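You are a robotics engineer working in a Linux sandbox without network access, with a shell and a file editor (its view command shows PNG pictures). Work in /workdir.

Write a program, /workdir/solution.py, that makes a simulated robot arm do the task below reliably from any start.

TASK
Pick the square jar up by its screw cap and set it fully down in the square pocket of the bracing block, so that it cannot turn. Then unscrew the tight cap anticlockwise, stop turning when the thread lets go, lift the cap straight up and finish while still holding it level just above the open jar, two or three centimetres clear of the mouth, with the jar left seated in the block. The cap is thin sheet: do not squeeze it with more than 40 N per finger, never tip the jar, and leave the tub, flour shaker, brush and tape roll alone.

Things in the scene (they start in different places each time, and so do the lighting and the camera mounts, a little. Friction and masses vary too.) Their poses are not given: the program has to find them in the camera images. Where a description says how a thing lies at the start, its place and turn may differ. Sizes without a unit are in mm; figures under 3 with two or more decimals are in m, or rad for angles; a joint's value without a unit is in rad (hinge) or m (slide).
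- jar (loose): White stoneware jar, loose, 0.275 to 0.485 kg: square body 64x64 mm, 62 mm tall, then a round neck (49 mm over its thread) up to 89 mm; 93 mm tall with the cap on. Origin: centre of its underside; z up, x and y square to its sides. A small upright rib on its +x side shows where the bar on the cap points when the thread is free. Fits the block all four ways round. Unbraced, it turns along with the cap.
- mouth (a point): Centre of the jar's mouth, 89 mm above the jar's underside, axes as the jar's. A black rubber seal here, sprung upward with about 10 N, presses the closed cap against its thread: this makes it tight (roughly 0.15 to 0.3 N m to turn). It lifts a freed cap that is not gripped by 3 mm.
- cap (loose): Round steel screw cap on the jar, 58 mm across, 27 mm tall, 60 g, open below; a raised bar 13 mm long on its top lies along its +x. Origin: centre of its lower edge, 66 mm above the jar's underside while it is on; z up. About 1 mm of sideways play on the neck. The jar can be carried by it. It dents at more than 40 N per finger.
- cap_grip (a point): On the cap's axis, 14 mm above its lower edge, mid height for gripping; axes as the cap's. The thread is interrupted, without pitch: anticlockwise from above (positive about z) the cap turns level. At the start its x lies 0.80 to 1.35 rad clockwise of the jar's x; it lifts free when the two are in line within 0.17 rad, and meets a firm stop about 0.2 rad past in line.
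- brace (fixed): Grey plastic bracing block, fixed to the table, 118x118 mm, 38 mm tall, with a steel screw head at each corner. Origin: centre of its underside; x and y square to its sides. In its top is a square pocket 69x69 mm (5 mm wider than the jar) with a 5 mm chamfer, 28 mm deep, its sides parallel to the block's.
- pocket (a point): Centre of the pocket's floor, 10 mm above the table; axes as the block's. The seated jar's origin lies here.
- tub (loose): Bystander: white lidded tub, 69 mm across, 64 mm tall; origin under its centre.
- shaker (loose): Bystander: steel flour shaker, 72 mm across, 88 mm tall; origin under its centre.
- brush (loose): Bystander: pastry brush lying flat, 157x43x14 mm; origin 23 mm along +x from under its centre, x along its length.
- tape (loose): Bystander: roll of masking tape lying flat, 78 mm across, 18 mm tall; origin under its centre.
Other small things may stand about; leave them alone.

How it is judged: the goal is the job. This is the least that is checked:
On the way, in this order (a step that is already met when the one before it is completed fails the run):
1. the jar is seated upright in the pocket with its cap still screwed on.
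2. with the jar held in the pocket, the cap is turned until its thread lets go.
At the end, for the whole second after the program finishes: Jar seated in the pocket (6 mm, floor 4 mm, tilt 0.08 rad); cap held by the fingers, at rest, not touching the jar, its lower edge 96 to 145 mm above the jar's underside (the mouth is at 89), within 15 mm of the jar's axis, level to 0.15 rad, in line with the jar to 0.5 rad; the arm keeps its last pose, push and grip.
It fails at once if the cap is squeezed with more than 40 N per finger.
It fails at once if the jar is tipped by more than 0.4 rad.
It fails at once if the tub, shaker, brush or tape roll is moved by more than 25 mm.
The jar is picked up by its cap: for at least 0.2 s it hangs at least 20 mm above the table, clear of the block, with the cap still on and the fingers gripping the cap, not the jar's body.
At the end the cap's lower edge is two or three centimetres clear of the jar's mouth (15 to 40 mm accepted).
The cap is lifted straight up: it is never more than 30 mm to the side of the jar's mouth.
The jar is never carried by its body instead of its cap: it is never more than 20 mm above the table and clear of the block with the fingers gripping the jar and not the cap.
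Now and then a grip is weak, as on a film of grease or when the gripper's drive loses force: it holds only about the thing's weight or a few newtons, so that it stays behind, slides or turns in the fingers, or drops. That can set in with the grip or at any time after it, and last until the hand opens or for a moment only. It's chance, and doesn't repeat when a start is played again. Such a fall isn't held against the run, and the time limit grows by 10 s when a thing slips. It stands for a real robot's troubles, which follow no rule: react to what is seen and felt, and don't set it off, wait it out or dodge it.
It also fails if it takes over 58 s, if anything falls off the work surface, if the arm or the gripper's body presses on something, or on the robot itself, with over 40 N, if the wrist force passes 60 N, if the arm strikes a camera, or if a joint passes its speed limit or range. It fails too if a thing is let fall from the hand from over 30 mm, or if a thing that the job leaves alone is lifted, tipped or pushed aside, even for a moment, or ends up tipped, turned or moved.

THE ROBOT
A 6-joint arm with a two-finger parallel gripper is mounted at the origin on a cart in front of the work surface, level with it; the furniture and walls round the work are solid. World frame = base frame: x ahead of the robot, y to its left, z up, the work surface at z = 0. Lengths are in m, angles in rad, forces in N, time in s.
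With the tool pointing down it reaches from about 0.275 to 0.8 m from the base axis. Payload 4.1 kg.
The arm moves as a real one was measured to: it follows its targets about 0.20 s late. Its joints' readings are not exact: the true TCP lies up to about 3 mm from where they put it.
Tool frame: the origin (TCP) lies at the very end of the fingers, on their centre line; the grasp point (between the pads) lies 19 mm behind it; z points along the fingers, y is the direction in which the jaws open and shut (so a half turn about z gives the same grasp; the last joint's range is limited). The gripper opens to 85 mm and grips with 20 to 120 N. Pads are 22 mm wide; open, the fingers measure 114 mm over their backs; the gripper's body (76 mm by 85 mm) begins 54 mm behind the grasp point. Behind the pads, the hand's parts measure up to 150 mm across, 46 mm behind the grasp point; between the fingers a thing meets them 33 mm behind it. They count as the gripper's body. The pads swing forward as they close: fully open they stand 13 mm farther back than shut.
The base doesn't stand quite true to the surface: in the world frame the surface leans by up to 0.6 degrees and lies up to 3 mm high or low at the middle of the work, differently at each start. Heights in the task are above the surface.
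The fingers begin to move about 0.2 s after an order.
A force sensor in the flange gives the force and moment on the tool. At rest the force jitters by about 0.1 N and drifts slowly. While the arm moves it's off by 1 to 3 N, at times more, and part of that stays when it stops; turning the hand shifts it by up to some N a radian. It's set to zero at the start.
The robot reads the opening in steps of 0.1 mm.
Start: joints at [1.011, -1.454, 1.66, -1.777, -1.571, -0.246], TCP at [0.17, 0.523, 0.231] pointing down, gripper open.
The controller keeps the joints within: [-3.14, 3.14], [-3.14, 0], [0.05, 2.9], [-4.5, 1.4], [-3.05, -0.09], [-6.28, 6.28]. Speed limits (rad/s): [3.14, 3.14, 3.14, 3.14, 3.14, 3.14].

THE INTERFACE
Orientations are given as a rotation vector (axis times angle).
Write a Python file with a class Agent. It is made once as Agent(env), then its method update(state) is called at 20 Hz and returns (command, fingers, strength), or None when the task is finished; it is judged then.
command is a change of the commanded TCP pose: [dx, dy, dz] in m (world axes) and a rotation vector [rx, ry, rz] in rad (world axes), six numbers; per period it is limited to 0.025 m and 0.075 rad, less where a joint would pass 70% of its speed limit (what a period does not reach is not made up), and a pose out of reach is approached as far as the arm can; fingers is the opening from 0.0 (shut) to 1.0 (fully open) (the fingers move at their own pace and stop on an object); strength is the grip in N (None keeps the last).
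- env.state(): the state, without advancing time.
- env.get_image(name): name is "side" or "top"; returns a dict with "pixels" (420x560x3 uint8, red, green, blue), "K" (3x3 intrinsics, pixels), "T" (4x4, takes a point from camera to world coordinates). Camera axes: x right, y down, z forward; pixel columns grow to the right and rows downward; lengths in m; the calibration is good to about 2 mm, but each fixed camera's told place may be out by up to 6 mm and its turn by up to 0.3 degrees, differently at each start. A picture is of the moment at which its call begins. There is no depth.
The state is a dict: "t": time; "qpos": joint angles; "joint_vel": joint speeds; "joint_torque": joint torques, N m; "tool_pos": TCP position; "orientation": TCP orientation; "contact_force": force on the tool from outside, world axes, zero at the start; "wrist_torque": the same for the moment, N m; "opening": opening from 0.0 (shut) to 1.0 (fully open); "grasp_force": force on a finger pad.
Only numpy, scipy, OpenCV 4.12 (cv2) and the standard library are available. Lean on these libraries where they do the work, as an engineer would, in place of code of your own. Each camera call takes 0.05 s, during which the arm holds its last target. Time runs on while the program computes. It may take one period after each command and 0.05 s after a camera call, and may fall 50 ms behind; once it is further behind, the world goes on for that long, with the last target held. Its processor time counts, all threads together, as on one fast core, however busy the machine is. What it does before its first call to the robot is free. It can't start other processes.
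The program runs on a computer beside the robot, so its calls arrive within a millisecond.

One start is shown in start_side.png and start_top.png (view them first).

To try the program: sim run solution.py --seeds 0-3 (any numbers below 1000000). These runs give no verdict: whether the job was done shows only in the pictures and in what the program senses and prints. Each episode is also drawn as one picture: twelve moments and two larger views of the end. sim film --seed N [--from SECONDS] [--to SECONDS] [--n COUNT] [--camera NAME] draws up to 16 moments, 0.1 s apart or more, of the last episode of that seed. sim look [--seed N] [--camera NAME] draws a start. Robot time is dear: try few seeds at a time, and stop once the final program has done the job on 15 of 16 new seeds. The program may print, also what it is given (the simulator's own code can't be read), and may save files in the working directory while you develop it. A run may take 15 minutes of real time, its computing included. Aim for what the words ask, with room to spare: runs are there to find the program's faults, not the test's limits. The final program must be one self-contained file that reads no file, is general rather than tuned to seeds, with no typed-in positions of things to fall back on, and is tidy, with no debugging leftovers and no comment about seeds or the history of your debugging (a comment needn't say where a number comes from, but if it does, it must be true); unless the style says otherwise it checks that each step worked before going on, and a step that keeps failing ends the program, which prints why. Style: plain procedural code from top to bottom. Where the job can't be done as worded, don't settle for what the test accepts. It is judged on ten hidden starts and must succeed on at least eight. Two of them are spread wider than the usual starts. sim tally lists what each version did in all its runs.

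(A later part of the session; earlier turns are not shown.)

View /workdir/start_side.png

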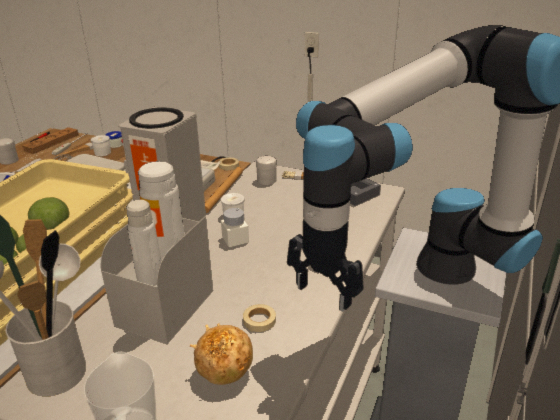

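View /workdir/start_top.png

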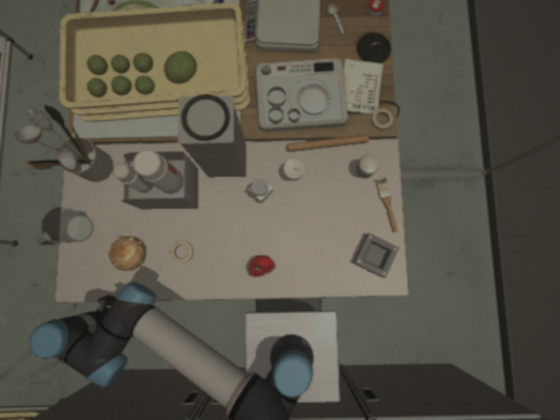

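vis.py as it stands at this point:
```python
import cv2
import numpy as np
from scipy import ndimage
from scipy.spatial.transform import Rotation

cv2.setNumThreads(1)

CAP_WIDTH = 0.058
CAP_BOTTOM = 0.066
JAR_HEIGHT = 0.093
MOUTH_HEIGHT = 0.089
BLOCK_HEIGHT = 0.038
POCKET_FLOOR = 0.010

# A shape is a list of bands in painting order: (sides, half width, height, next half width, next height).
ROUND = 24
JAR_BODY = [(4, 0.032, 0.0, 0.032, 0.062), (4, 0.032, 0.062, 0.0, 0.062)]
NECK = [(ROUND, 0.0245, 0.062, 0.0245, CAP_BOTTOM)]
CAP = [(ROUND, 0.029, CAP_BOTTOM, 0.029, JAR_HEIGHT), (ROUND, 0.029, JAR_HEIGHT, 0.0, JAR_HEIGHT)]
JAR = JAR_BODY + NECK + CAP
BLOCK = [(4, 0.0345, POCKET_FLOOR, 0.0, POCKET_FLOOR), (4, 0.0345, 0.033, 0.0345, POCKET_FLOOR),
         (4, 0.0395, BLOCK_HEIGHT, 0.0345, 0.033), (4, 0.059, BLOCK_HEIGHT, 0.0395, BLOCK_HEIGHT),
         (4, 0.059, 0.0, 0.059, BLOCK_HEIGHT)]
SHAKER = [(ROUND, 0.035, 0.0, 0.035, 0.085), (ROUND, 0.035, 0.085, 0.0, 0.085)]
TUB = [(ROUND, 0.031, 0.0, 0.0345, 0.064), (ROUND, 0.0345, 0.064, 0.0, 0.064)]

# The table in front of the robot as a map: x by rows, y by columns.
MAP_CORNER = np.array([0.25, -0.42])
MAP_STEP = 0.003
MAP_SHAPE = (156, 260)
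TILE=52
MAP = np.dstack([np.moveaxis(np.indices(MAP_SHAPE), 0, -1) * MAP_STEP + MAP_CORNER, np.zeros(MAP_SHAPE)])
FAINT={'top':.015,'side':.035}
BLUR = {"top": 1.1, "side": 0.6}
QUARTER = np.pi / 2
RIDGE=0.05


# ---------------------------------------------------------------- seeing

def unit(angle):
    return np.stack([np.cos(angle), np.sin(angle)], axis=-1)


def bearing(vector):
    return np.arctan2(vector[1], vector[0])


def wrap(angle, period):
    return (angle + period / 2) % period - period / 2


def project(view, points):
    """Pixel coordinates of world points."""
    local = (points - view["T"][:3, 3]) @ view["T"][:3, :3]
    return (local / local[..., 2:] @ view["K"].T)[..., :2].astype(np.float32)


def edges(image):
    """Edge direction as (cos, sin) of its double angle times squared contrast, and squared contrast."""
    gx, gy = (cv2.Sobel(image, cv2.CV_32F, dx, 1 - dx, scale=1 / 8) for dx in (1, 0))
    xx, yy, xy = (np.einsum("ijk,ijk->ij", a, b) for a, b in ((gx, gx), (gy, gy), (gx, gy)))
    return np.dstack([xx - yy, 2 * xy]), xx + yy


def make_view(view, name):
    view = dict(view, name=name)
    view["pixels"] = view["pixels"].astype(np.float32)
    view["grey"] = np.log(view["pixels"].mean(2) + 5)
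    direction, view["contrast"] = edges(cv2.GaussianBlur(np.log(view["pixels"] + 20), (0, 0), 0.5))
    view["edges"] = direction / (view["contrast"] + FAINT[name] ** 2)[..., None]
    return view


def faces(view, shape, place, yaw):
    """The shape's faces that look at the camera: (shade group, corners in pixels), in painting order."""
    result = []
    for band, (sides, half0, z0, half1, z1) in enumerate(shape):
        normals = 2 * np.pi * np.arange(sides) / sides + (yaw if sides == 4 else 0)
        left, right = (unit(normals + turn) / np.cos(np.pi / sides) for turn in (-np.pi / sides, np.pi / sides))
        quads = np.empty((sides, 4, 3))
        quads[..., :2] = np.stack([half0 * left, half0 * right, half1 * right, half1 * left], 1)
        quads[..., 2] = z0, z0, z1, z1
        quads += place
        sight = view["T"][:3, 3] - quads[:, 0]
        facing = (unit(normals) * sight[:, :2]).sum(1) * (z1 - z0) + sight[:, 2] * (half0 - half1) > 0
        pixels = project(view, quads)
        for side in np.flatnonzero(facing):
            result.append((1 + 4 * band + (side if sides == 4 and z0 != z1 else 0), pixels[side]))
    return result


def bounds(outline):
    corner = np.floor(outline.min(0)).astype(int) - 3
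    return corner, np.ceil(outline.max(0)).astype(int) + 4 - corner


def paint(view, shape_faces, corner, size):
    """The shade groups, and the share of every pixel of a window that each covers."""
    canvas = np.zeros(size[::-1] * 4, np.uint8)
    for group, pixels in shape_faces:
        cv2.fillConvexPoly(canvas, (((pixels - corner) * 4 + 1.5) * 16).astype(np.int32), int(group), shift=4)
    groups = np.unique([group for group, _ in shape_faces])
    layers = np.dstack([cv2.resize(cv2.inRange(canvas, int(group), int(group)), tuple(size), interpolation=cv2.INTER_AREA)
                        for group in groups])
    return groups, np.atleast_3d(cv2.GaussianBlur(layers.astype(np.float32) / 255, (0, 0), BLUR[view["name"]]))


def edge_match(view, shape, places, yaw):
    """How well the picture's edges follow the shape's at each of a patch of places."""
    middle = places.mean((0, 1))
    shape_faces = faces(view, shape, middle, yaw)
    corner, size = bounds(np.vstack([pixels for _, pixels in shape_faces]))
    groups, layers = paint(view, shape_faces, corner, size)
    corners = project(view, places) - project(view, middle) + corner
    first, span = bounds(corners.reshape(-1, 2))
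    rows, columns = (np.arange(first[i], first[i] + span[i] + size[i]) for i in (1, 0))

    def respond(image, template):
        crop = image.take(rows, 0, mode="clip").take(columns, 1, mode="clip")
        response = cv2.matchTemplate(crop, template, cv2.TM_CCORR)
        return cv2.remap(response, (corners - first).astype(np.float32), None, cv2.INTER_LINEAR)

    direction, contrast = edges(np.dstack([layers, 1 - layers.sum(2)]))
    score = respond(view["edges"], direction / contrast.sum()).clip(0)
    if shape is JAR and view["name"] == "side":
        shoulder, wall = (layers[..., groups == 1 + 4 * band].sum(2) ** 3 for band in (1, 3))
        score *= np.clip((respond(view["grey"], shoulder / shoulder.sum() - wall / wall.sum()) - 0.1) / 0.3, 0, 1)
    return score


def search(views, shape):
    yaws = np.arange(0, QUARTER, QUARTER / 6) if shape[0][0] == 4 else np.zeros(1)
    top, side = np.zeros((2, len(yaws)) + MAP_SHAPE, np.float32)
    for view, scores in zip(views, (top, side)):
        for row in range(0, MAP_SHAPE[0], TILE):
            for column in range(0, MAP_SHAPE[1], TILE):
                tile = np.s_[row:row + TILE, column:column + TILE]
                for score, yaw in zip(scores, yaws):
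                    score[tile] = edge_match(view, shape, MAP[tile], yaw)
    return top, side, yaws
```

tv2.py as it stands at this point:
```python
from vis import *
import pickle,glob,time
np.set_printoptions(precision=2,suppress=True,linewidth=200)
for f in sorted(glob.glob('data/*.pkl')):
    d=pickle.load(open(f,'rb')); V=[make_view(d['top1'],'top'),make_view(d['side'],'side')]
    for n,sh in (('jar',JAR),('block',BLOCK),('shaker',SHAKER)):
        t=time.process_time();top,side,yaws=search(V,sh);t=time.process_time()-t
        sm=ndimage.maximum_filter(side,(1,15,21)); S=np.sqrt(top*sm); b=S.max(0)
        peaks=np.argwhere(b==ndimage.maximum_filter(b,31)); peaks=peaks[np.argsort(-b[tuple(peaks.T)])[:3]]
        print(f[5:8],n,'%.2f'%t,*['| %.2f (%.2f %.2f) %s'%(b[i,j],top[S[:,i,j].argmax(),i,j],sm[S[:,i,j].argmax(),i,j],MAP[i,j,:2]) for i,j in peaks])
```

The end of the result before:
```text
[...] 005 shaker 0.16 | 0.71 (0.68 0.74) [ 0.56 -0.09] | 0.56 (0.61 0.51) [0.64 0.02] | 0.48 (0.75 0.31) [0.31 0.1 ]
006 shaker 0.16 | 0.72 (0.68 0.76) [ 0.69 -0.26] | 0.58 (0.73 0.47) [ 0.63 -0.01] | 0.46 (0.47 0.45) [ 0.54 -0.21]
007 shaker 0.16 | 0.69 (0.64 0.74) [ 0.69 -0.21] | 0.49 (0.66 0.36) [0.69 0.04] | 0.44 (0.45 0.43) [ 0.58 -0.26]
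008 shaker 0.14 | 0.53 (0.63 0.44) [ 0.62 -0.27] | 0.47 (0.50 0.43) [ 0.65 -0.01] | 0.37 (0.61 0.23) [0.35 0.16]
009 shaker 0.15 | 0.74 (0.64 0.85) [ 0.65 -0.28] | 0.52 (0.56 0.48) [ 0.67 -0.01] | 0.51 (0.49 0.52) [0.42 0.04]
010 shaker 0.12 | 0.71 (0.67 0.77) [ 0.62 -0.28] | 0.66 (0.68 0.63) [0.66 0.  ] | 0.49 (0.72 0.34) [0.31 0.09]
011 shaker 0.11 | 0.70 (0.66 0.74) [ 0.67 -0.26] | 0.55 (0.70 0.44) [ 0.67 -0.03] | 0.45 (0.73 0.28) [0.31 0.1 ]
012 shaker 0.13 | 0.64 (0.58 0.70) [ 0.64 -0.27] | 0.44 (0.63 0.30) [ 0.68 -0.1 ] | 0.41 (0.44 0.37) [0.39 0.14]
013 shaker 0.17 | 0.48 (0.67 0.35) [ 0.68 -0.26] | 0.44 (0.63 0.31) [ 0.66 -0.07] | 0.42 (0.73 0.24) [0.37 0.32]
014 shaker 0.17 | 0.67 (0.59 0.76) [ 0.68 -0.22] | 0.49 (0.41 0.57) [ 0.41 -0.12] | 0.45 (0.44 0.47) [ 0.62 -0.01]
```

```bash
cd /workdir; python3 - <<'E'
s=open('vis.py').read()
s=s.replace("from scipy import ndimage","from scipy import ndimage, optimize")
s+='''

def best_place(views, shape, away_from=None):
    top, side, yaws = search(views, shape)
    slack = (1, 15, 21)
    scores = np.sqrt(top * ndimage.maximum_filter(side, slack))
    if away_from is not None:
        scores *= np.linalg.norm(MAP[..., :2] - away_from, axis=2) > 0.07
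    turn, row, column = np.unravel_index(scores.argmax(), scores.shape)
    near = np.abs(MAP - MAP[row, column])[..., :2] < np.array(slack[1:]) * MAP_STEP / 2
    from_side = MAP.reshape(-1, 3)[(side[turn] * near.all(2)).argmax()]
    return scores.max(), np.array([MAP[row, column], from_side]), yaws[turn]


def misfit_function(view, shape, place, yaw):
    """A function of place and yaw: what is left of the picture when each face takes its best colour."""
    outline = np.vstack([pixels for _, pixels in faces(view, shape, place, yaw)])
    corner, size = bounds(outline)
    window = cv2.fillConvexPoly(np.zeros(size[::-1], np.uint8), cv2.convexHull(np.round(outline - corner).astype(np.int32)), 1)
    rows, columns = np.nonzero(cv2.dilate(window, cv2.getStructuringElement(cv2.MORPH_ELLIPSE, (7, 7))))
    colours = view["pixels"][rows + corner[1], columns + corner[0]]
    colours = colours - colours.mean(0)
    # The background, shadows included, may change colour all the way round the shape.
    around = np.arctan2(rows - rows.mean(), columns - columns.mean()) * SECT / (2 * np.pi)
    sectors = np.maximum(1 - np.abs(wrap(around[:, None] - np.arange(SECT), SECT)), 0)

    def misfit(place, yaw):
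        layers = paint(view, faces(view, shape, place, yaw), corner, size)[1][rows, columns]
        basis = np.c_[layers, sectors * (1 - layers.sum(1, keepdims=True))]
        normal = basis.T @ basis + RIDGE * np.eye(basis.shape[1])
        return (colours - basis @ np.linalg.solve(normal, basis.T @ colours)).ravel()

    return misfit

SECT=16
def refine(views, shape, places, yaw):
    """Places (one for each view) and common yaw at which the painted shape fits the pictures best."""
    for _ in range(2):
        misfits = [misfit_function(view, shape, place, yaw) for view, place in zip(views, places)]
        scales = [np.std(misfit(place, yaw)) for misfit, place in zip(misfits, places)]

        def pose(steps):
            return places + np.c_[steps[1:].reshape(-1, 2) * 0.001, np.zeros(len(views))], yaw + 0.02 * steps[0]

        def residuals(steps):
            moved, turned = pose(steps - 100)
            return np.concatenate([misfit(place, turned) / scale for misfit, place, scale in zip(misfits, moved, scales)])

        result = optimize.least_squares(residuals, np.full(1 + 2 * len(views), 100.0), diff_step=0.007, loss=LOSS, max_nfev=6, xtol=1e-3)
        places, yaw = pose(result.x - 100)
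    return places, yaw
LOSS='soft_l1'
'''
open('vis.py','w').write(s)
E
cat > tv3.py <<'E'
import vis
from vis import *
import pickle,glob,time,os
np.set_printoptions(precision=1,suppress=True,linewidth=200)
C=pickle.load(open('coarse.pk','rb')) if os.path.exists('coarse.pk') else {}
rows=[]
for f in sorted(glob.glob('data/*.pkl')):
    d=pickle.load(open(f,'rb')); V=[make_view(d['top1'],'top'),make_view(d['side'],'side')]
    if f not in C:
        b=best_place(V,BLOCK); C[f]=(b,best_place(V,JAR,b[1][0,:2]))
    out=[f[5:8]];row=[]
    for sh,(sc,pl,yaw) in zip((BLOCK,JAR),C[f]):
        t=time.process_time(); p,y=refine(V,sh,pl,yaw); t=time.process_time()-t
        ys=[refine([V[i]],sh,p[i:i+1],y)[1]-y for i in (0,1)]
        al=unit(bearing(p[0]-V[1]['T'][:3,3])); ac=unit(bearing(al)+QUARTER); e=(p[1]-p[0])[:2]*1000
        out.append('| t%.1f yaw %.2f (%+.2f; top %+.2f side %+.2f) across %5.1f along %5.1f moved %s'%(t,y,y-yaw,*ys,e@ac,e@al,(p-pl)[0,:2]*1000))
        for v,q in zip(V,p):
            F=faces(v,sh,q,y); px=np.vstack([x for _,x in F]); c=np.round(px.mean(0)).astype(int)
            im=cv2.resize(cv2.getRectSubPix(v['pixels'].astype(np.uint8),(60,60),tuple(map(float,c))),None,fx=4,fy=4,interpolation=cv2.INTER_CUBIC)[...,::-1].copy()
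            L=np.zeros((240,240),np.uint8)
            for g,x in F: cv2.fillConvexPoly(L,np.round((x-c+30)*4-.5).astype(np.int32),int(g))
            im[((L!=np.roll(L,1,0))|(L!=np.roll(L,1,1)))&(np.indices(L.shape).sum(0)%2==0)]=(0,0,255)
            row.append(im)
    rows.append(np.hstack(row))
    print(*out)
pickle.dump(C,open('coarse.pk','wb'))
rows=(rows+[rows[0]*0])[:16]
cv2.imwrite('v.png',np.hstack([np.vstack(rows[:8]),np.vstack(rows[8:])]))
E
OMP_NUM_THREADS=1 OPENBLAS_NUM_THREADS=1 python3 tv3.py
```

View /workdir/v.png

```text
000 | t0.4 yaw 0.44 (-0.08; top +0.00 side +0.00) across   3.1 along   5.1 moved [ 2.9 -1.9] | t0.4 yaw 0.02 (+0.02; top -0.00 side +0.00) across   4.4 along   5.3 moved [ 1.  -1.3]
001 | t0.2 yaw 0.53 (+0.01; top +0.00 side +0.00) across  -1.2 along   8.2 moved [1.1 3.6] | t0.3 yaw 0.85 (+0.07; top +0.08 side -0.02) across  -3.1 along   7.0 moved [-1.4  2.6]
002 | t0.3 yaw 1.08 (+0.03; top +0.01 side +0.00) across   6.9 along -19.6 moved [-1.7 -4. ] | t0.2 yaw 0.10 (+0.10; top +0.00 side -0.00) across   3.6 along -10.8 moved [ 2.9 -2. ]
003 | t0.2 yaw 0.10 (+0.10; top +0.00 side -0.00) across   1.9 along   1.7 moved [0.4 1.2] | t0.3 yaw 1.23 (-0.08; top -0.03 side +0.04) across   0.6 along  -1.3 moved [-5.1 -1.9]
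004 | t0.4 yaw 1.07 (+0.02; top +0.00 side +0.00) across   7.5 along  -2.4 moved [ 1.7 -1.8] | t0.4 yaw 0.45 (-0.08; top -0.02 side +0.00) across   5.9 along  -5.2 moved [1.5 0.2]
005 | t0.2 yaw 1.42 (+0.12; top +0.00 side -0.05) across   0.3 along   4.5 moved [ 0.3 -0.1] | t0.3 yaw 0.03 (+0.03; top +0.00 side +0.04) across   1.4 along   2.3 moved [-2.3  1.4]
006 | t0.2 yaw 1.24 (-0.07; top -0.00 side +0.00) across   1.1 along   0.2 moved [2.4 1.7] | t0.2 yaw 1.31 (+0.00; top -0.01 side +0.01) across   1.0 along  -5.0 moved [-1.   2.6]
007 | t0.2 yaw 0.34 (+0.08; top -0.01 side +0.01) across  -1.1 along -20.2 moved [1.1 0.3] | t0.2 yaw 1.15 (+0.11; top +0.03 side -0.09) across   1.4 along -34.7 moved [ 4.1 -1.9]
008 | t0.2 yaw 1.00 (-0.04; top +0.00 side +0.00) across  20.1 along   2.1 moved [-2.8 -1.1] | t0.2 yaw 0.20 (-0.06; top +0.10 side +0.00) across  18.6 along   4.4 moved [1.4 5.1]
009 | t0.2 yaw 1.03 (-0.02; top +0.00 side -0.01) across  -3.3 along -13.1 moved [0.9 1.4] | t0.2 yaw 0.61 (+0.09; top +0.00 side +0.00) across  -4.4 along -13.0 moved [ 3.4 -3.6]
010 | t0.2 yaw 1.39 (+0.08; top -0.00 side +0.00) across   7.5 along   8.4 moved [-2.1  3.6] | t0.2 yaw 0.20 (-0.06; top -0.07 side +0.01) across   6.9 along  10.2 moved [2.8 0. ]
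011 | t0.2 yaw 1.41 (+0.10; top +0.00 side +0.00) across   2.3 along  16.4 moved [ 0.1 -1.7] | t0.4 yaw 0.40 (-0.12; top -0.03 side +0.01) across   1.1 along  14.6 moved [-5.9  5.3]
012 | t0.3 yaw 0.03 (+0.03; top -0.01 side +0.00) across   6.0 along   4.6 moved [1.6 3.1] | t0.5 yaw 1.19 (-0.12; top -0.04 side -0.26) across  10.9 along   7.1 moved [-1.  -1.6]
013 | t0.3 yaw 1.11 (+0.06; top -0.00 side +0.00) across   3.5 along  -4.1 moved [-0.7 -3.2] | t0.4 yaw 0.76 (-0.03; top +0.00 side -0.03) across  -1.7 along  -3.9 moved [2.6 5.8]
014 | t0.2 yaw 0.02 (+0.02; top +0.00 side -0.01) across   4.6 along  20.3 moved [ 1.  -1.3] | t0.2 yaw 0.46 (-0.06; top +0.00 side +0.00) across   1.0 along  16.5 moved [-0.6 -0.7]
```

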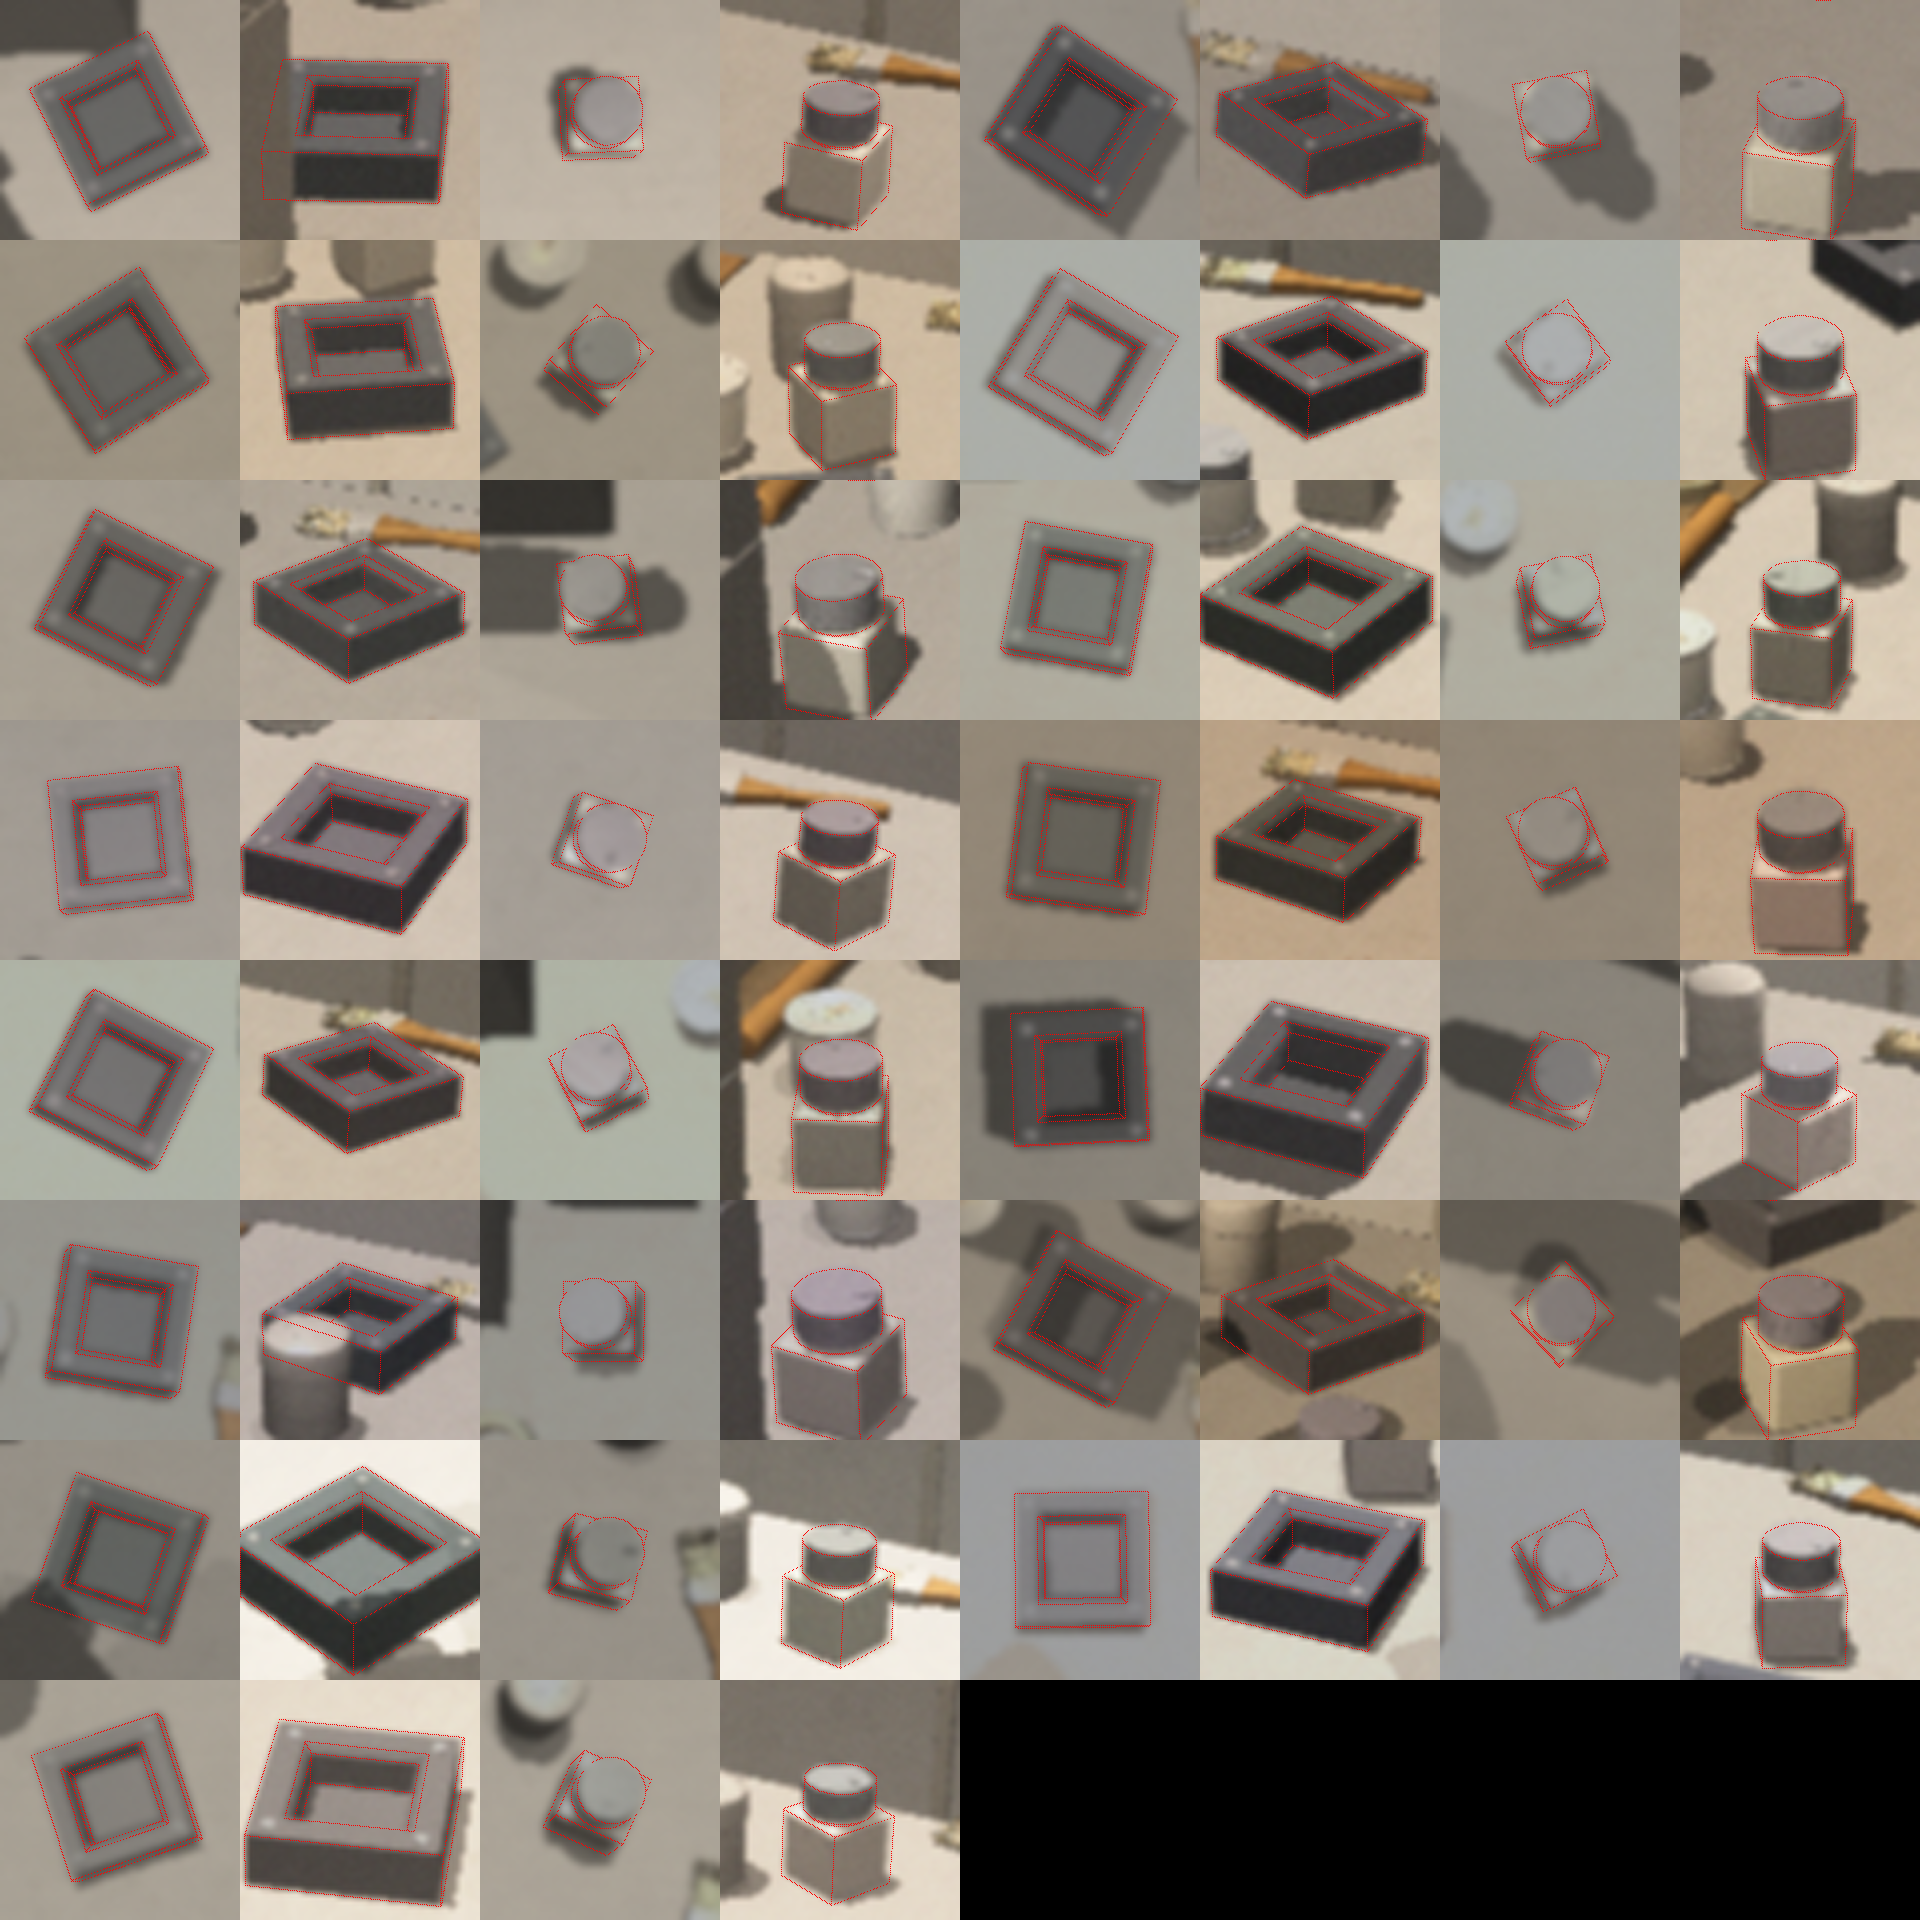

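```bash
cd /workdir; cat > solution.py <<'E'
"""Seat a square jar in a bracing block, unscrew its cap and hold the cap above the mouth.

The jar and the block are found by matching painted models to both cameras. The cameras'
error is then taken out by feeling for the cap with the fingers, and seating and
unscrewing are guided by the wrist's force sensor. Every step that takes time is a
generator that yields one command per period; do_job() runs them in order.
"""
import cv2
import numpy as np
from scipy import ndimage, optimize
from scipy.spatial.transform import Rotation

cv2.setNumThreads(1)
QUARTER = np.pi / 2

# The things.
CAP_WIDTH = 0.058
CAP_BOTTOM = 0.066
JAR_HEIGHT = 0.093
MOUTH_HEIGHT = 0.089
BLOCK_HEIGHT = 0.038
POCKET_FLOOR = 0.010

# A shape is a list of bands in painting order: (sides, half width, height, next half width, next height).
ROUND = 24
CAP = [(ROUND, 0.029, CAP_BOTTOM, 0.029, JAR_HEIGHT), (ROUND, 0.029, JAR_HEIGHT, 0.0, JAR_HEIGHT)]
JAR = [(4, 0.032, 0.0, 0.032, 0.062), (4, 0.032, 0.062, 0.0, 0.062), (ROUND, 0.0245, 0.062, 0.0245, CAP_BOTTOM)] + CAP
SHOULDER_BAND, CAP_WALL_BAND = 1, 3
BLOCK = [(4, 0.0345, POCKET_FLOOR, 0.0, POCKET_FLOOR), (4, 0.0345, 0.033, 0.0345, POCKET_FLOOR),
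         (4, 0.0395, BLOCK_HEIGHT, 0.0345, 0.033), (4, 0.059, BLOCK_HEIGHT, 0.0395, BLOCK_HEIGHT),
         (4, 0.059, 0.0, 0.059, BLOCK_HEIGHT)]
SHAKER = [(ROUND, 0.035, 0.0, 0.035, 0.085), (ROUND, 0.035, 0.085, 0.0, 0.085)]

# The part of the table that is searched, as a grid of points: x by rows, y by columns.
MAP_STEP = 0.003
MAP_SHAPE = (156, 260)
MAP = np.dstack([np.moveaxis(np.indices(MAP_SHAPE), 0, -1) * MAP_STEP + [0.25, -0.42], np.zeros(MAP_SHAPE)])
TILE = 52                               # cells over which a shape looks about the same
CAMERA_SLACK = (19, 27)                 # cells within which the two cameras agree
BLUR = {"top": 1.1, "side": 0.6}        # pixels
FAINT = {"top": 0.015, "side": 0.035}   # contrast below which an edge hardly counts
LEAST_MATCH = 0.25

# The robot.
PERIOD = 0.05
FULL_OPENING = 0.085
LOOKOUT = np.array([0.29, 0.43, 0.50])  # here the arm blocks neither camera
GRIP = 30.0
GRIP_HEIGHT = 0.068                     # TCP above the jar's underside: pads on the cap, clear of the shoulder
HOVER = 0.055                           # above GRIP_HEIGHT, so that the fingers clear the cap
LOW_CARRY = 0.065
HIGH_CARRY = 0.140
FINAL_GAP = 0.025
TRIES = 3


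class Failed(Exception):
    """A step that could not be done."""


# ---------------------------------------------------------------- geometry

def unit(angle):
    return np.stack([np.cos(angle), np.sin(angle)], axis=-1)


def bearing(vector):
    return np.arctan2(vector[1], vector[0])


def wrap(angle, period):
    return (angle + period / 2) % period - period / 2


def nearest_turn(angle, near, period):
    return near + wrap(angle - near, period)


def arc(start, goal, share):
    """A point on the way from start to goal, round the base: cutting in would swing the elbow back into the furniture."""
    radius = np.hypot(*start[:2]) + share * (np.hypot(*goal[:2]) - np.hypot(*start[:2]))
    angle = bearing(start) + share * (bearing(goal) - bearing(start))
    return np.r_[radius * unit(angle), start[2] + share * (goal[2] - start[2])]


# ---------------------------------------------------------------- seeing

def edges(image):
    """Edge direction as (cos, sin) of its double angle times squared contrast, and squared contrast."""
    gx, gy = (cv2.Sobel(image, cv2.CV_32F, dx, 1 - dx, scale=1 / 8) for dx in (1, 0))
    xx, yy, xy = (np.einsum("ijk,ijk->ij", a, b) for a, b in ((gx, gx), (gy, gy), (gx, gy)))
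    return np.dstack([xx - yy, 2 * xy]), xx + yy


def take_view(env, name):
    view = dict(env.get_image(name), name=name)
    view["pixels"] = view["pixels"].astype(np.float32)
    view["grey"] = np.log(view["pixels"].mean(2) + 5)
    direction, view["contrast"] = edges(cv2.GaussianBlur(np.log(view["pixels"] + 20), (0, 0), 0.5))
    view["edges"] = direction / (view["contrast"] + FAINT[name] ** 2)[..., None]
    return view


def project(view, points):
    local = (points - view["T"][:3, 3]) @ view["T"][:3, :3]
    return (local / local[..., 2:] @ view["K"].T)[..., :2].astype(np.float32)


def faces(view, shape, place, yaw):
    """The shape's faces that look at the camera, in painting order: (shade group, corner pixels)."""
    result = []
    for band, (sides, half0, z0, half1, z1) in enumerate(shape):
        normals = 2 * np.pi * np.arange(sides) / sides + (yaw if sides == 4 else 0)
        left, right = (unit(normals + turn) / np.cos(np.pi / sides) for turn in (-np.pi / sides, np.pi / sides))
        quads = np.empty((sides, 4, 3))
        quads[..., :2] = np.stack([half0 * left, half0 * right, half1 * right, half1 * left], 1)
        quads[..., 2] = z0, z0, z1, z1
        quads += place
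        sight = view["T"][:3, 3] - quads[:, 0]
        facing = (unit(normals) * sight[:, :2]).sum(1) * (z1 - z0) + sight[:, 2] * (half0 - half1) > 0
        pixels = project(view, quads)
        for side in np.flatnonzero(facing):
            result.append((1 + 4 * band + int(side if sides == 4 and z0 != z1 else 0), pixels[side]))
    return result


def window_round(pixels):
    """Corner and size of a window with a margin round the pixels."""
    corner = np.floor(pixels.min(0)).astype(int) - 3
    return corner, np.ceil(pixels.max(0)).astype(int) + 4 - corner


def paint(view, shape_faces, corner, size):
    """The shade groups, and for each a layer: the share of every pixel of the window that it covers."""
    canvas = np.zeros(size[::-1] * 4, np.uint8)
    for group, pixels in shape_faces:
        cv2.fillConvexPoly(canvas, (((pixels - corner) * 4 + 1.5) * 16).astype(np.int32), group, shift=4)
    groups = sorted({group for group, _ in shape_faces})
    layers = np.dstack([cv2.resize(cv2.inRange(canvas, group, group), tuple(size), interpolation=cv2.INTER_AREA)
                        for group in groups])
    layers = cv2.GaussianBlur(layers.astype(np.float32) / 255, (0, 0), BLUR[view["name"]])
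    return np.array(groups), np.atleast_3d(layers)


def edge_match(view, shape, places, yaw):
    """How well the picture's edges follow the shape's (0 to 1) at each of a patch of places."""
    middle = places.mean((0, 1))
    shape_faces = faces(view, shape, middle, yaw)
    corner, size = window_round(np.vstack([pixels for _, pixels in shape_faces]))
    groups, layers = paint(view, shape_faces, corner, size)
    corners = project(view, places) - project(view, middle) + corner
    first, span = window_round(corners.reshape(-1, 2))
    rows, columns = (np.arange(first[axis], first[axis] + span[axis] + size[axis]) for axis in (1, 0))

    def respond(image, template):
        crop = image.take(rows, 0, mode="clip").take(columns, 1, mode="clip")
        response = cv2.matchTemplate(crop, template, cv2.TM_CCORR)
        return cv2.remap(response, (corners - first).astype(np.float32), None, cv2.INTER_LINEAR)

    direction, contrast = edges(np.dstack([layers, 1 - layers.sum(2)]))
    match = respond(view["edges"], direction / contrast.sum()).clip(0)
    if shape is JAR and view["name"] == "side":
        # Unlike the round things nearby, the jar has a dark cap wall above a white shoulder.
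        shoulder, wall = (layers[..., groups == 1 + 4 * band].sum(2) ** 3 for band in (SHOULDER_BAND, CAP_WALL_BAND))
        lighter = respond(view["grey"], shoulder / shoulder.sum() - wall / wall.sum())
        match *= np.clip((lighter - 0.1) / 0.3, 0, 1)
    return match


def search(views, shape, height=0.0, allowed=True):
    """Best match on the map of a shape standing at the given height: match, place in each view, yaw."""
    yaws = np.arange(0, QUARTER, QUARTER / 6) if shape[0][0] == 4 else [0.0]
    places = MAP + [0, 0, height]
    top, side = np.zeros((2, len(yaws)) + MAP_SHAPE, np.float32)
    for view, matches in zip(views, (top, side)):
        for row, column in np.ndindex(MAP_SHAPE[0] // TILE, MAP_SHAPE[1] // TILE):
            tile = np.s_[row * TILE:(row + 1) * TILE, column * TILE:(column + 1) * TILE]
            for match, yaw in zip(matches, yaws):
                match[tile] = edge_match(view, shape, places[tile], yaw)
    both = np.sqrt(top * ndimage.maximum_filter(side, (1,) + CAMERA_SLACK)) * allowed
    turn, row, column = np.unravel_index(both.argmax(), both.shape)
    near = (np.abs(MAP - MAP[row, column])[..., :2] < np.array(CAMERA_SLACK) * MAP_STEP / 2).all(2)
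    from_side = places.reshape(-1, 3)[(side[turn] * near).argmax()]
    return both.max(), np.array([places[row, column], from_side]), yaws[turn]


def misfit_function(view, shape, place, yaw):
    """A function of place and yaw: what is left of the picture when each face takes its best colour."""
    outline = np.vstack([pixels for _, pixels in faces(view, shape, place, yaw)])
    corner, size = window_round(outline)
    hull = cv2.convexHull(np.round(outline - corner).astype(np.int32))
    window = cv2.fillConvexPoly(np.zeros(size[::-1], np.uint8), hull, 1)
    rows, columns = np.nonzero(cv2.dilate(window, cv2.getStructuringElement(cv2.MORPH_ELLIPSE, (7, 7))))
    colours = view["pixels"][rows + corner[1], columns + corner[0]]
    colours = colours - colours.mean(0)
    # The background, shadows included, has its own colour in each of 16 sectors round the shape.
    around = np.arctan2(rows - rows.mean(), columns - columns.mean()) * 8 / np.pi
    sectors = np.maximum(1 - np.abs(wrap(around[:, None] - np.arange(16), 16)), 0)

    def misfit(place, yaw):
        layers = paint(view, faces(view, shape, place, yaw), corner, size)[1][rows, columns]
        basis = np.c_[layers, sectors * (1 - layers.sum(1, keepdims=True))]
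        normal = basis.T @ basis + 0.05 * np.eye(basis.shape[1])
        return (colours - basis @ np.linalg.solve(normal, basis.T @ colours)).ravel()

    return misfit


def refine(views, shape, places, yaw):
    """Place and yaw at which the painted shape fits both pictures best."""
    for _ in range(2):
        misfits = [misfit_function(view, shape, place, yaw) for view, place in zip(views, places)]
        scales = [np.std(misfit(place, yaw)) for misfit, place in zip(misfits, places)]

        def pose(steps):
            return places + np.c_[0.001 * steps[1:].reshape(2, 2), [0, 0]], yaw + 0.02 * steps[0]

        def residuals(steps):
            moved, turned = pose(steps)
            return np.concatenate([misfit(place, turned) / scale
                                   for misfit, place, scale in zip(misfits, moved, scales)])

        result = optimize.least_squares(residuals, np.zeros(5), loss="soft_l1", max_nfev=6, xtol=1e-2,
                                        jac=lambda steps: optimize.approx_fprime(steps, residuals, 0.7))
        places, yaw = pose(result.x)
    # The side camera judges well only across its line of sight.
    from_top, from_side = places
    across = np.r_[unit(bearing(from_top - views[1]["T"][:3, 3]) + QUARTER), 0]
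    return from_top + across * (across @ (from_side - from_top)) / 2, yaw


def distance_to(place):
    return np.linalg.norm((MAP - place)[..., :2], axis=2)


def find_block(views):
    match, places, yaw = search(views, BLOCK)
    if match < 1.5 * LEAST_MATCH:
        raise Failed("the block is not to be seen")
    return refine(views, BLOCK, places, yaw)


def find_jar(views, block):
    match, places, yaw = search(views, JAR, allowed=distance_to(block) > 0.07)
    if match < LEAST_MATCH:
        raise Failed("no upright jar is to be seen on the table")
    return refine(views, JAR, places, yaw)


def carry_height(top, jar, block):
    """Low, so that a slip is only a short drop, unless the top view shows anything along the way."""
    way = np.min([distance_to(arc(jar, block, share)) for share in np.linspace(0, 1, 20)], 0) < 0.065
    way &= (distance_to(jar) > 0.068) & (distance_to(block) > 0.10)
    contrast = cv2.remap(top["contrast"], project(top, MAP + [0, 0, 0.05]), None, cv2.INTER_LINEAR)
    return HIGH_CARRY if (contrast[way] > FAINT["top"] ** 2).sum() > 3 else LOW_CARRY


# ---------------------------------------------------------------- moving and feeling

def step(robot, shift=(0, 0, 0), turn=0.0):
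    """One period: shift the target and turn it about the vertical."""
    robot["target"] = robot["target"] + shift
    robot["yaw"] += turn
    yield np.r_[shift, 0, 0, turn], robot["opening"] / FULL_OPENING, GRIP


def tcp(robot):
    return np.array(robot["state"]["tool_pos"])


def jaw_yaw(robot):
    """Direction in which the jaws open, as measured."""
    return nearest_turn(bearing(Rotation.from_rotvec(robot["state"]["orientation"]).apply([0, 1, 0])),
                        robot["yaw"], 2 * np.pi)


def opening(robot):
    return robot["state"]["opening"] * FULL_OPENING


def wrench(robot):
    return np.r_[robot["state"]["contact_force"], robot["state"]["wrist_torque"]]


def holding(robot):
    return abs(opening(robot) - CAP_WIDTH) < 0.004 and robot["state"]["grasp_force"] > 1.0


def average_wrench(robot, periods=4):
    readings = []
    for _ in range(periods):
        yield from step(robot)
        readings.append(wrench(robot))
    return np.mean(readings, 0)


def settle(robot):
    for _ in range(14):
        if np.linalg.norm(tcp(robot) - robot["target"]) < 0.0005 and abs(jaw_yaw(robot) - robot["yaw"]) < 0.005:
            return
        yield from step(robot)


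def move(robot, goal, yaw=None, speed=0.25, stop=None):
    """Move the target smoothly to the goal. Returns False if stop() cut the move short."""
    start, start_yaw = robot["target"], robot["yaw"]
    turn = 0.0 if yaw is None else yaw - start_yaw
    length = np.linalg.norm(goal - start)
    periods = int(max(length / speed, 1.6 * np.sqrt(length), abs(turn) / 0.95) / PERIOD) + 2
    for share in np.linspace(0, 1, periods + 1)[1:]:
        if stop and stop():
            return False
        share = share ** 2 * (3 - 2 * share)
        yield from step(robot, arc(start, goal, share) - robot["target"], start_yaw + share * turn - robot["yaw"])
    return True


def move_to_height(robot, height, **options):
    return (yield from move(robot, np.r_[robot["target"][:2], height], **options))


def open_hand(robot, width=FULL_OPENING):
    robot["opening"] = width
    for _ in range(30):
        yield from step(robot)
        if opening(robot) > width - 0.004:
            return
    raise Failed("the hand does not open")


def grip(robot):
    """Close the hand. Returns whether it holds the cap."""
    robot["opening"] = 0.0
    firm = 0
    for _ in range(25):
        yield from step(robot)
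        firm = firm + 1 if robot["state"]["grasp_force"] > GRIP / 2 else 0
        if firm == 3 or opening(robot) < CAP_WIDTH - 0.01:
            break
    return holding(robot)


def give_way(load):
    """The sideways step by which the hand yields to a force."""
    size = np.hypot(*load[:2])
    return load[:2] * min(0.00003 * max(size - 1.5, 0), 0.0005) / max(size, 1e-6)


# ---------------------------------------------------------------- the steps of the job

def look(robot):
    yield from move(robot, LOOKOUT)
    yield from settle(robot)
    return [take_view(robot["env"], name) for name in ("top", "side")]


def centre_on_cap(robot):
    """Close slowly until one finger meets the cap, then move over so that both fingers do."""
    yield from settle(robot)
    rest = yield from average_wrench(robot)
    axis = unit(robot["yaw"])
    history = []
    while opening(robot) > CAP_WIDTH + 0.001:
        robot["opening"] -= 0.0008
        yield from step(robot)
        load = wrench(robot) - rest
        push = np.array([-load[4], load[3]]) @ axis / 0.18
        history.append(opening(robot))
        if abs(push) > 0.5:
            offset = -np.sign(push) * (history[-2:][0] - CAP_WIDTH) / 2
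            robot["opening"] = opening(robot)
            yield from move(robot, robot["target"] + np.r_[offset * axis, 0])
            yield from settle(robot)
            break
    return (yield from grip(robot))


def pick_up(robot, jar, yaw):
    robot["opening"] = FULL_OPENING
    yield from move(robot, jar + [0, 0, GRIP_HEIGHT + HOVER + 0.06], yaw, speed=0.3)
    yield from move_to_height(robot, jar[2] + GRIP_HEIGHT + 0.03)
    yield from move_to_height(robot, jar[2] + GRIP_HEIGHT, speed=0.03)
    yield from centre_on_cap(robot)
    yield from open_hand(robot)
    yield from move(robot, robot["target"], yaw - QUARTER)
    yield from centre_on_cap(robot)


def do_job(robot):
    views = yield from look(robot)
    block, block_yaw = find_block(views)
    jar, jar_yaw = find_jar(views, block)
    shaker = search(views, SHAKER, allowed=distance_to(jar) > 0.06)[1][0]
    height = carry_height(views[0], jar, block)
    print(block, block_yaw, jar, jar_yaw, shaker, height)
    hazard = bearing(shaker - jar) if np.linalg.norm(shaker - jar) < 0.13 else bearing(jar)
    yield from pick_up(robot, jar, nearest_turn(hazard + np.pi / 4, robot["yaw"], QUARTER))
    error = robot["target"] - jar - [0, 0, GRIP_HEIGHT]
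    print("camera error", error)
    yield from move_to_height(robot, GRIP_HEIGHT + height, speed=0.1)
    yaw = nearest_turn(robot["yaw"] + block_yaw - jar_yaw, nearest_turn(bearing(block) + QUARTER, robot["yaw"], np.pi), QUARTER)
    yield from move(robot, block + error + [0, 0, GRIP_HEIGHT + height], yaw, speed=0.18)
    yield from move_to_height(robot, GRIP_HEIGHT + 0.05, speed=0.1)
    yield from settle(robot)
    rest = yield from average_wrench(robot)
    while (wrench(robot) - rest)[2] < 7 and tcp(robot)[2] > GRIP_HEIGHT:
        yield from step(robot, np.r_[give_way(wrench(robot) - rest), -0.0006])
    print("floor", tcp(robot) - block - error - [0, 0, GRIP_HEIGHT])
    yield from step(robot, [0, 0, tcp(robot)[2] - robot["target"][2]])
    yield from average_wrench(robot, 8)
    yield from open_hand(robot, 0.070)
    yield from move(robot, robot["target"], nearest_turn(bearing(block) + QUARTER - 0.6, robot["yaw"], np.pi))
    yield from settle(robot)
    rest = yield from average_wrench(robot)
    yield from grip(robot)
    for _ in range(90):
        load = wrench(robot) - rest
        if load[5] < -0.55:
            break
        yield from step(robot, np.r_[give_way(load), 0], 0.02)
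    yield from move(robot, robot["target"], jaw_yaw(robot) - 0.2)
    yield from average_wrench(robot, 8)
    yield from move_to_height(robot, robot["target"][2] + MOUTH_HEIGHT - CAP_BOTTOM + FINAL_GAP, speed=0.03)
    yield from settle(robot)


class Agent:
    def __init__(self, env):
        state = env.state()
        self.robot = {"env": env, "state": state, "target": np.array(state["tool_pos"]), "yaw": 0.0,
                      "opening": FULL_OPENING}
        self.robot["yaw"] = jaw_yaw(self.robot)
        self.job = do_job(self.robot)

    def update(self, state):
        self.robot["state"] = state
        try:
            return next(self.job, None)
        except Failed as reason:
            print(f"Stopped at {state['t']:.1f} s: {reason}.")
            return None
E
cat > wrap.txt <<'E'


import pickle, glob, os
np.set_printoptions(precision=4, suppress=True, linewidth=200)
_A = Agent
class Agent(_A):
    def __init__(self, env):
        self.log = []; self.ims = []; outer = self
        class E:
            def state(s): return env.state()
            def get_image(s, n):
                im = env.get_image(n); outer.ims.append((n, outer.robot['state']['t'], im)); return im
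        self.n = len(glob.glob('/workdir/logs/*.pkl')); print('log', self.n)
        super().__init__(E()); self.save()
    def save(self):
        pickle.dump({'log': self.log, 'ims': self.ims}, open(f'/workdir/logs/{self.n:03d}.pkl', 'wb'))
    def update(self, st):
        r = super().update(st); R = self.robot
        g = self.job; names = []
        while g is not None and hasattr(g, 'gi_code'): names.append(g.gi_code.co_name); g = g.gi_yieldfrom
        self.log.append(('/'.join(names[1:-1]), np.r_[st['t'], st['tool_pos'], R['target'], jaw_yaw(R), R['yaw'], wrench(R), opening(R), R['opening'], st['grasp_force']]))
        if r is None:
            for n in ('side', 'top'): R['env'].get_image(n)
        if r is None or len(self.log) % 60 == 0: self.save()
        return r
E
cat > dev.sh <<'E'
cat solution.py wrap.txt > dev.py; sim run dev.py --seeds $1
E
cat > show.py <<'E'
import pickle,sys,numpy as np
d=pickle.load(open(f'logs/{int(sys.argv[1]):03d}.pkl','rb')); a,b=float(sys.argv[2]),float(sys.argv[3]); k=int(sys.argv[4]) if len(sys.argv)>4 else 1
for n,r in d['log'][::k]:
    if a<=r[0]<=b: print('%5.2f p %.1f %.1f %.1f d %4.1f %4.1f %4.1f y %.3f %+.3f F %5.1f %5.1f %5.1f M %6.3f %6.3f %6.3f o %.1f %.1f g %.1f'%(r[0],*r[1:4]*1e3,*(r[4:7]-r[1:4])*1e3,r[7],r[8]-r[7],*r[9:15],*r[15:17]*1e3,r[17]),n[-24:])
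E
mkdir -p logs; sh dev.sh 3
```

```text
seed 3: ran (30.21 s, 0.71 s of it while the program computed)
  peaks (forces smoothed over 0.04 s; joint_speed as a share of its limit): {'wrist_N': 42.59, 'joint_speed': 0.42}
  printed:
    log 0
    [0.5151 0.1521 0.    ] 0.09833565890271263 [ 0.386  -0.1755  0.    ] 1.2108958894669541 [ 0.685 -0.261  0.   ] 0.065
    camera error [ 0.0011 -0.0051  0.    ]
    floor [-0.0001  0.      0.0408]
seed 3 drawn, picture: /workdir/pics/film_18_3.png
1 run
```

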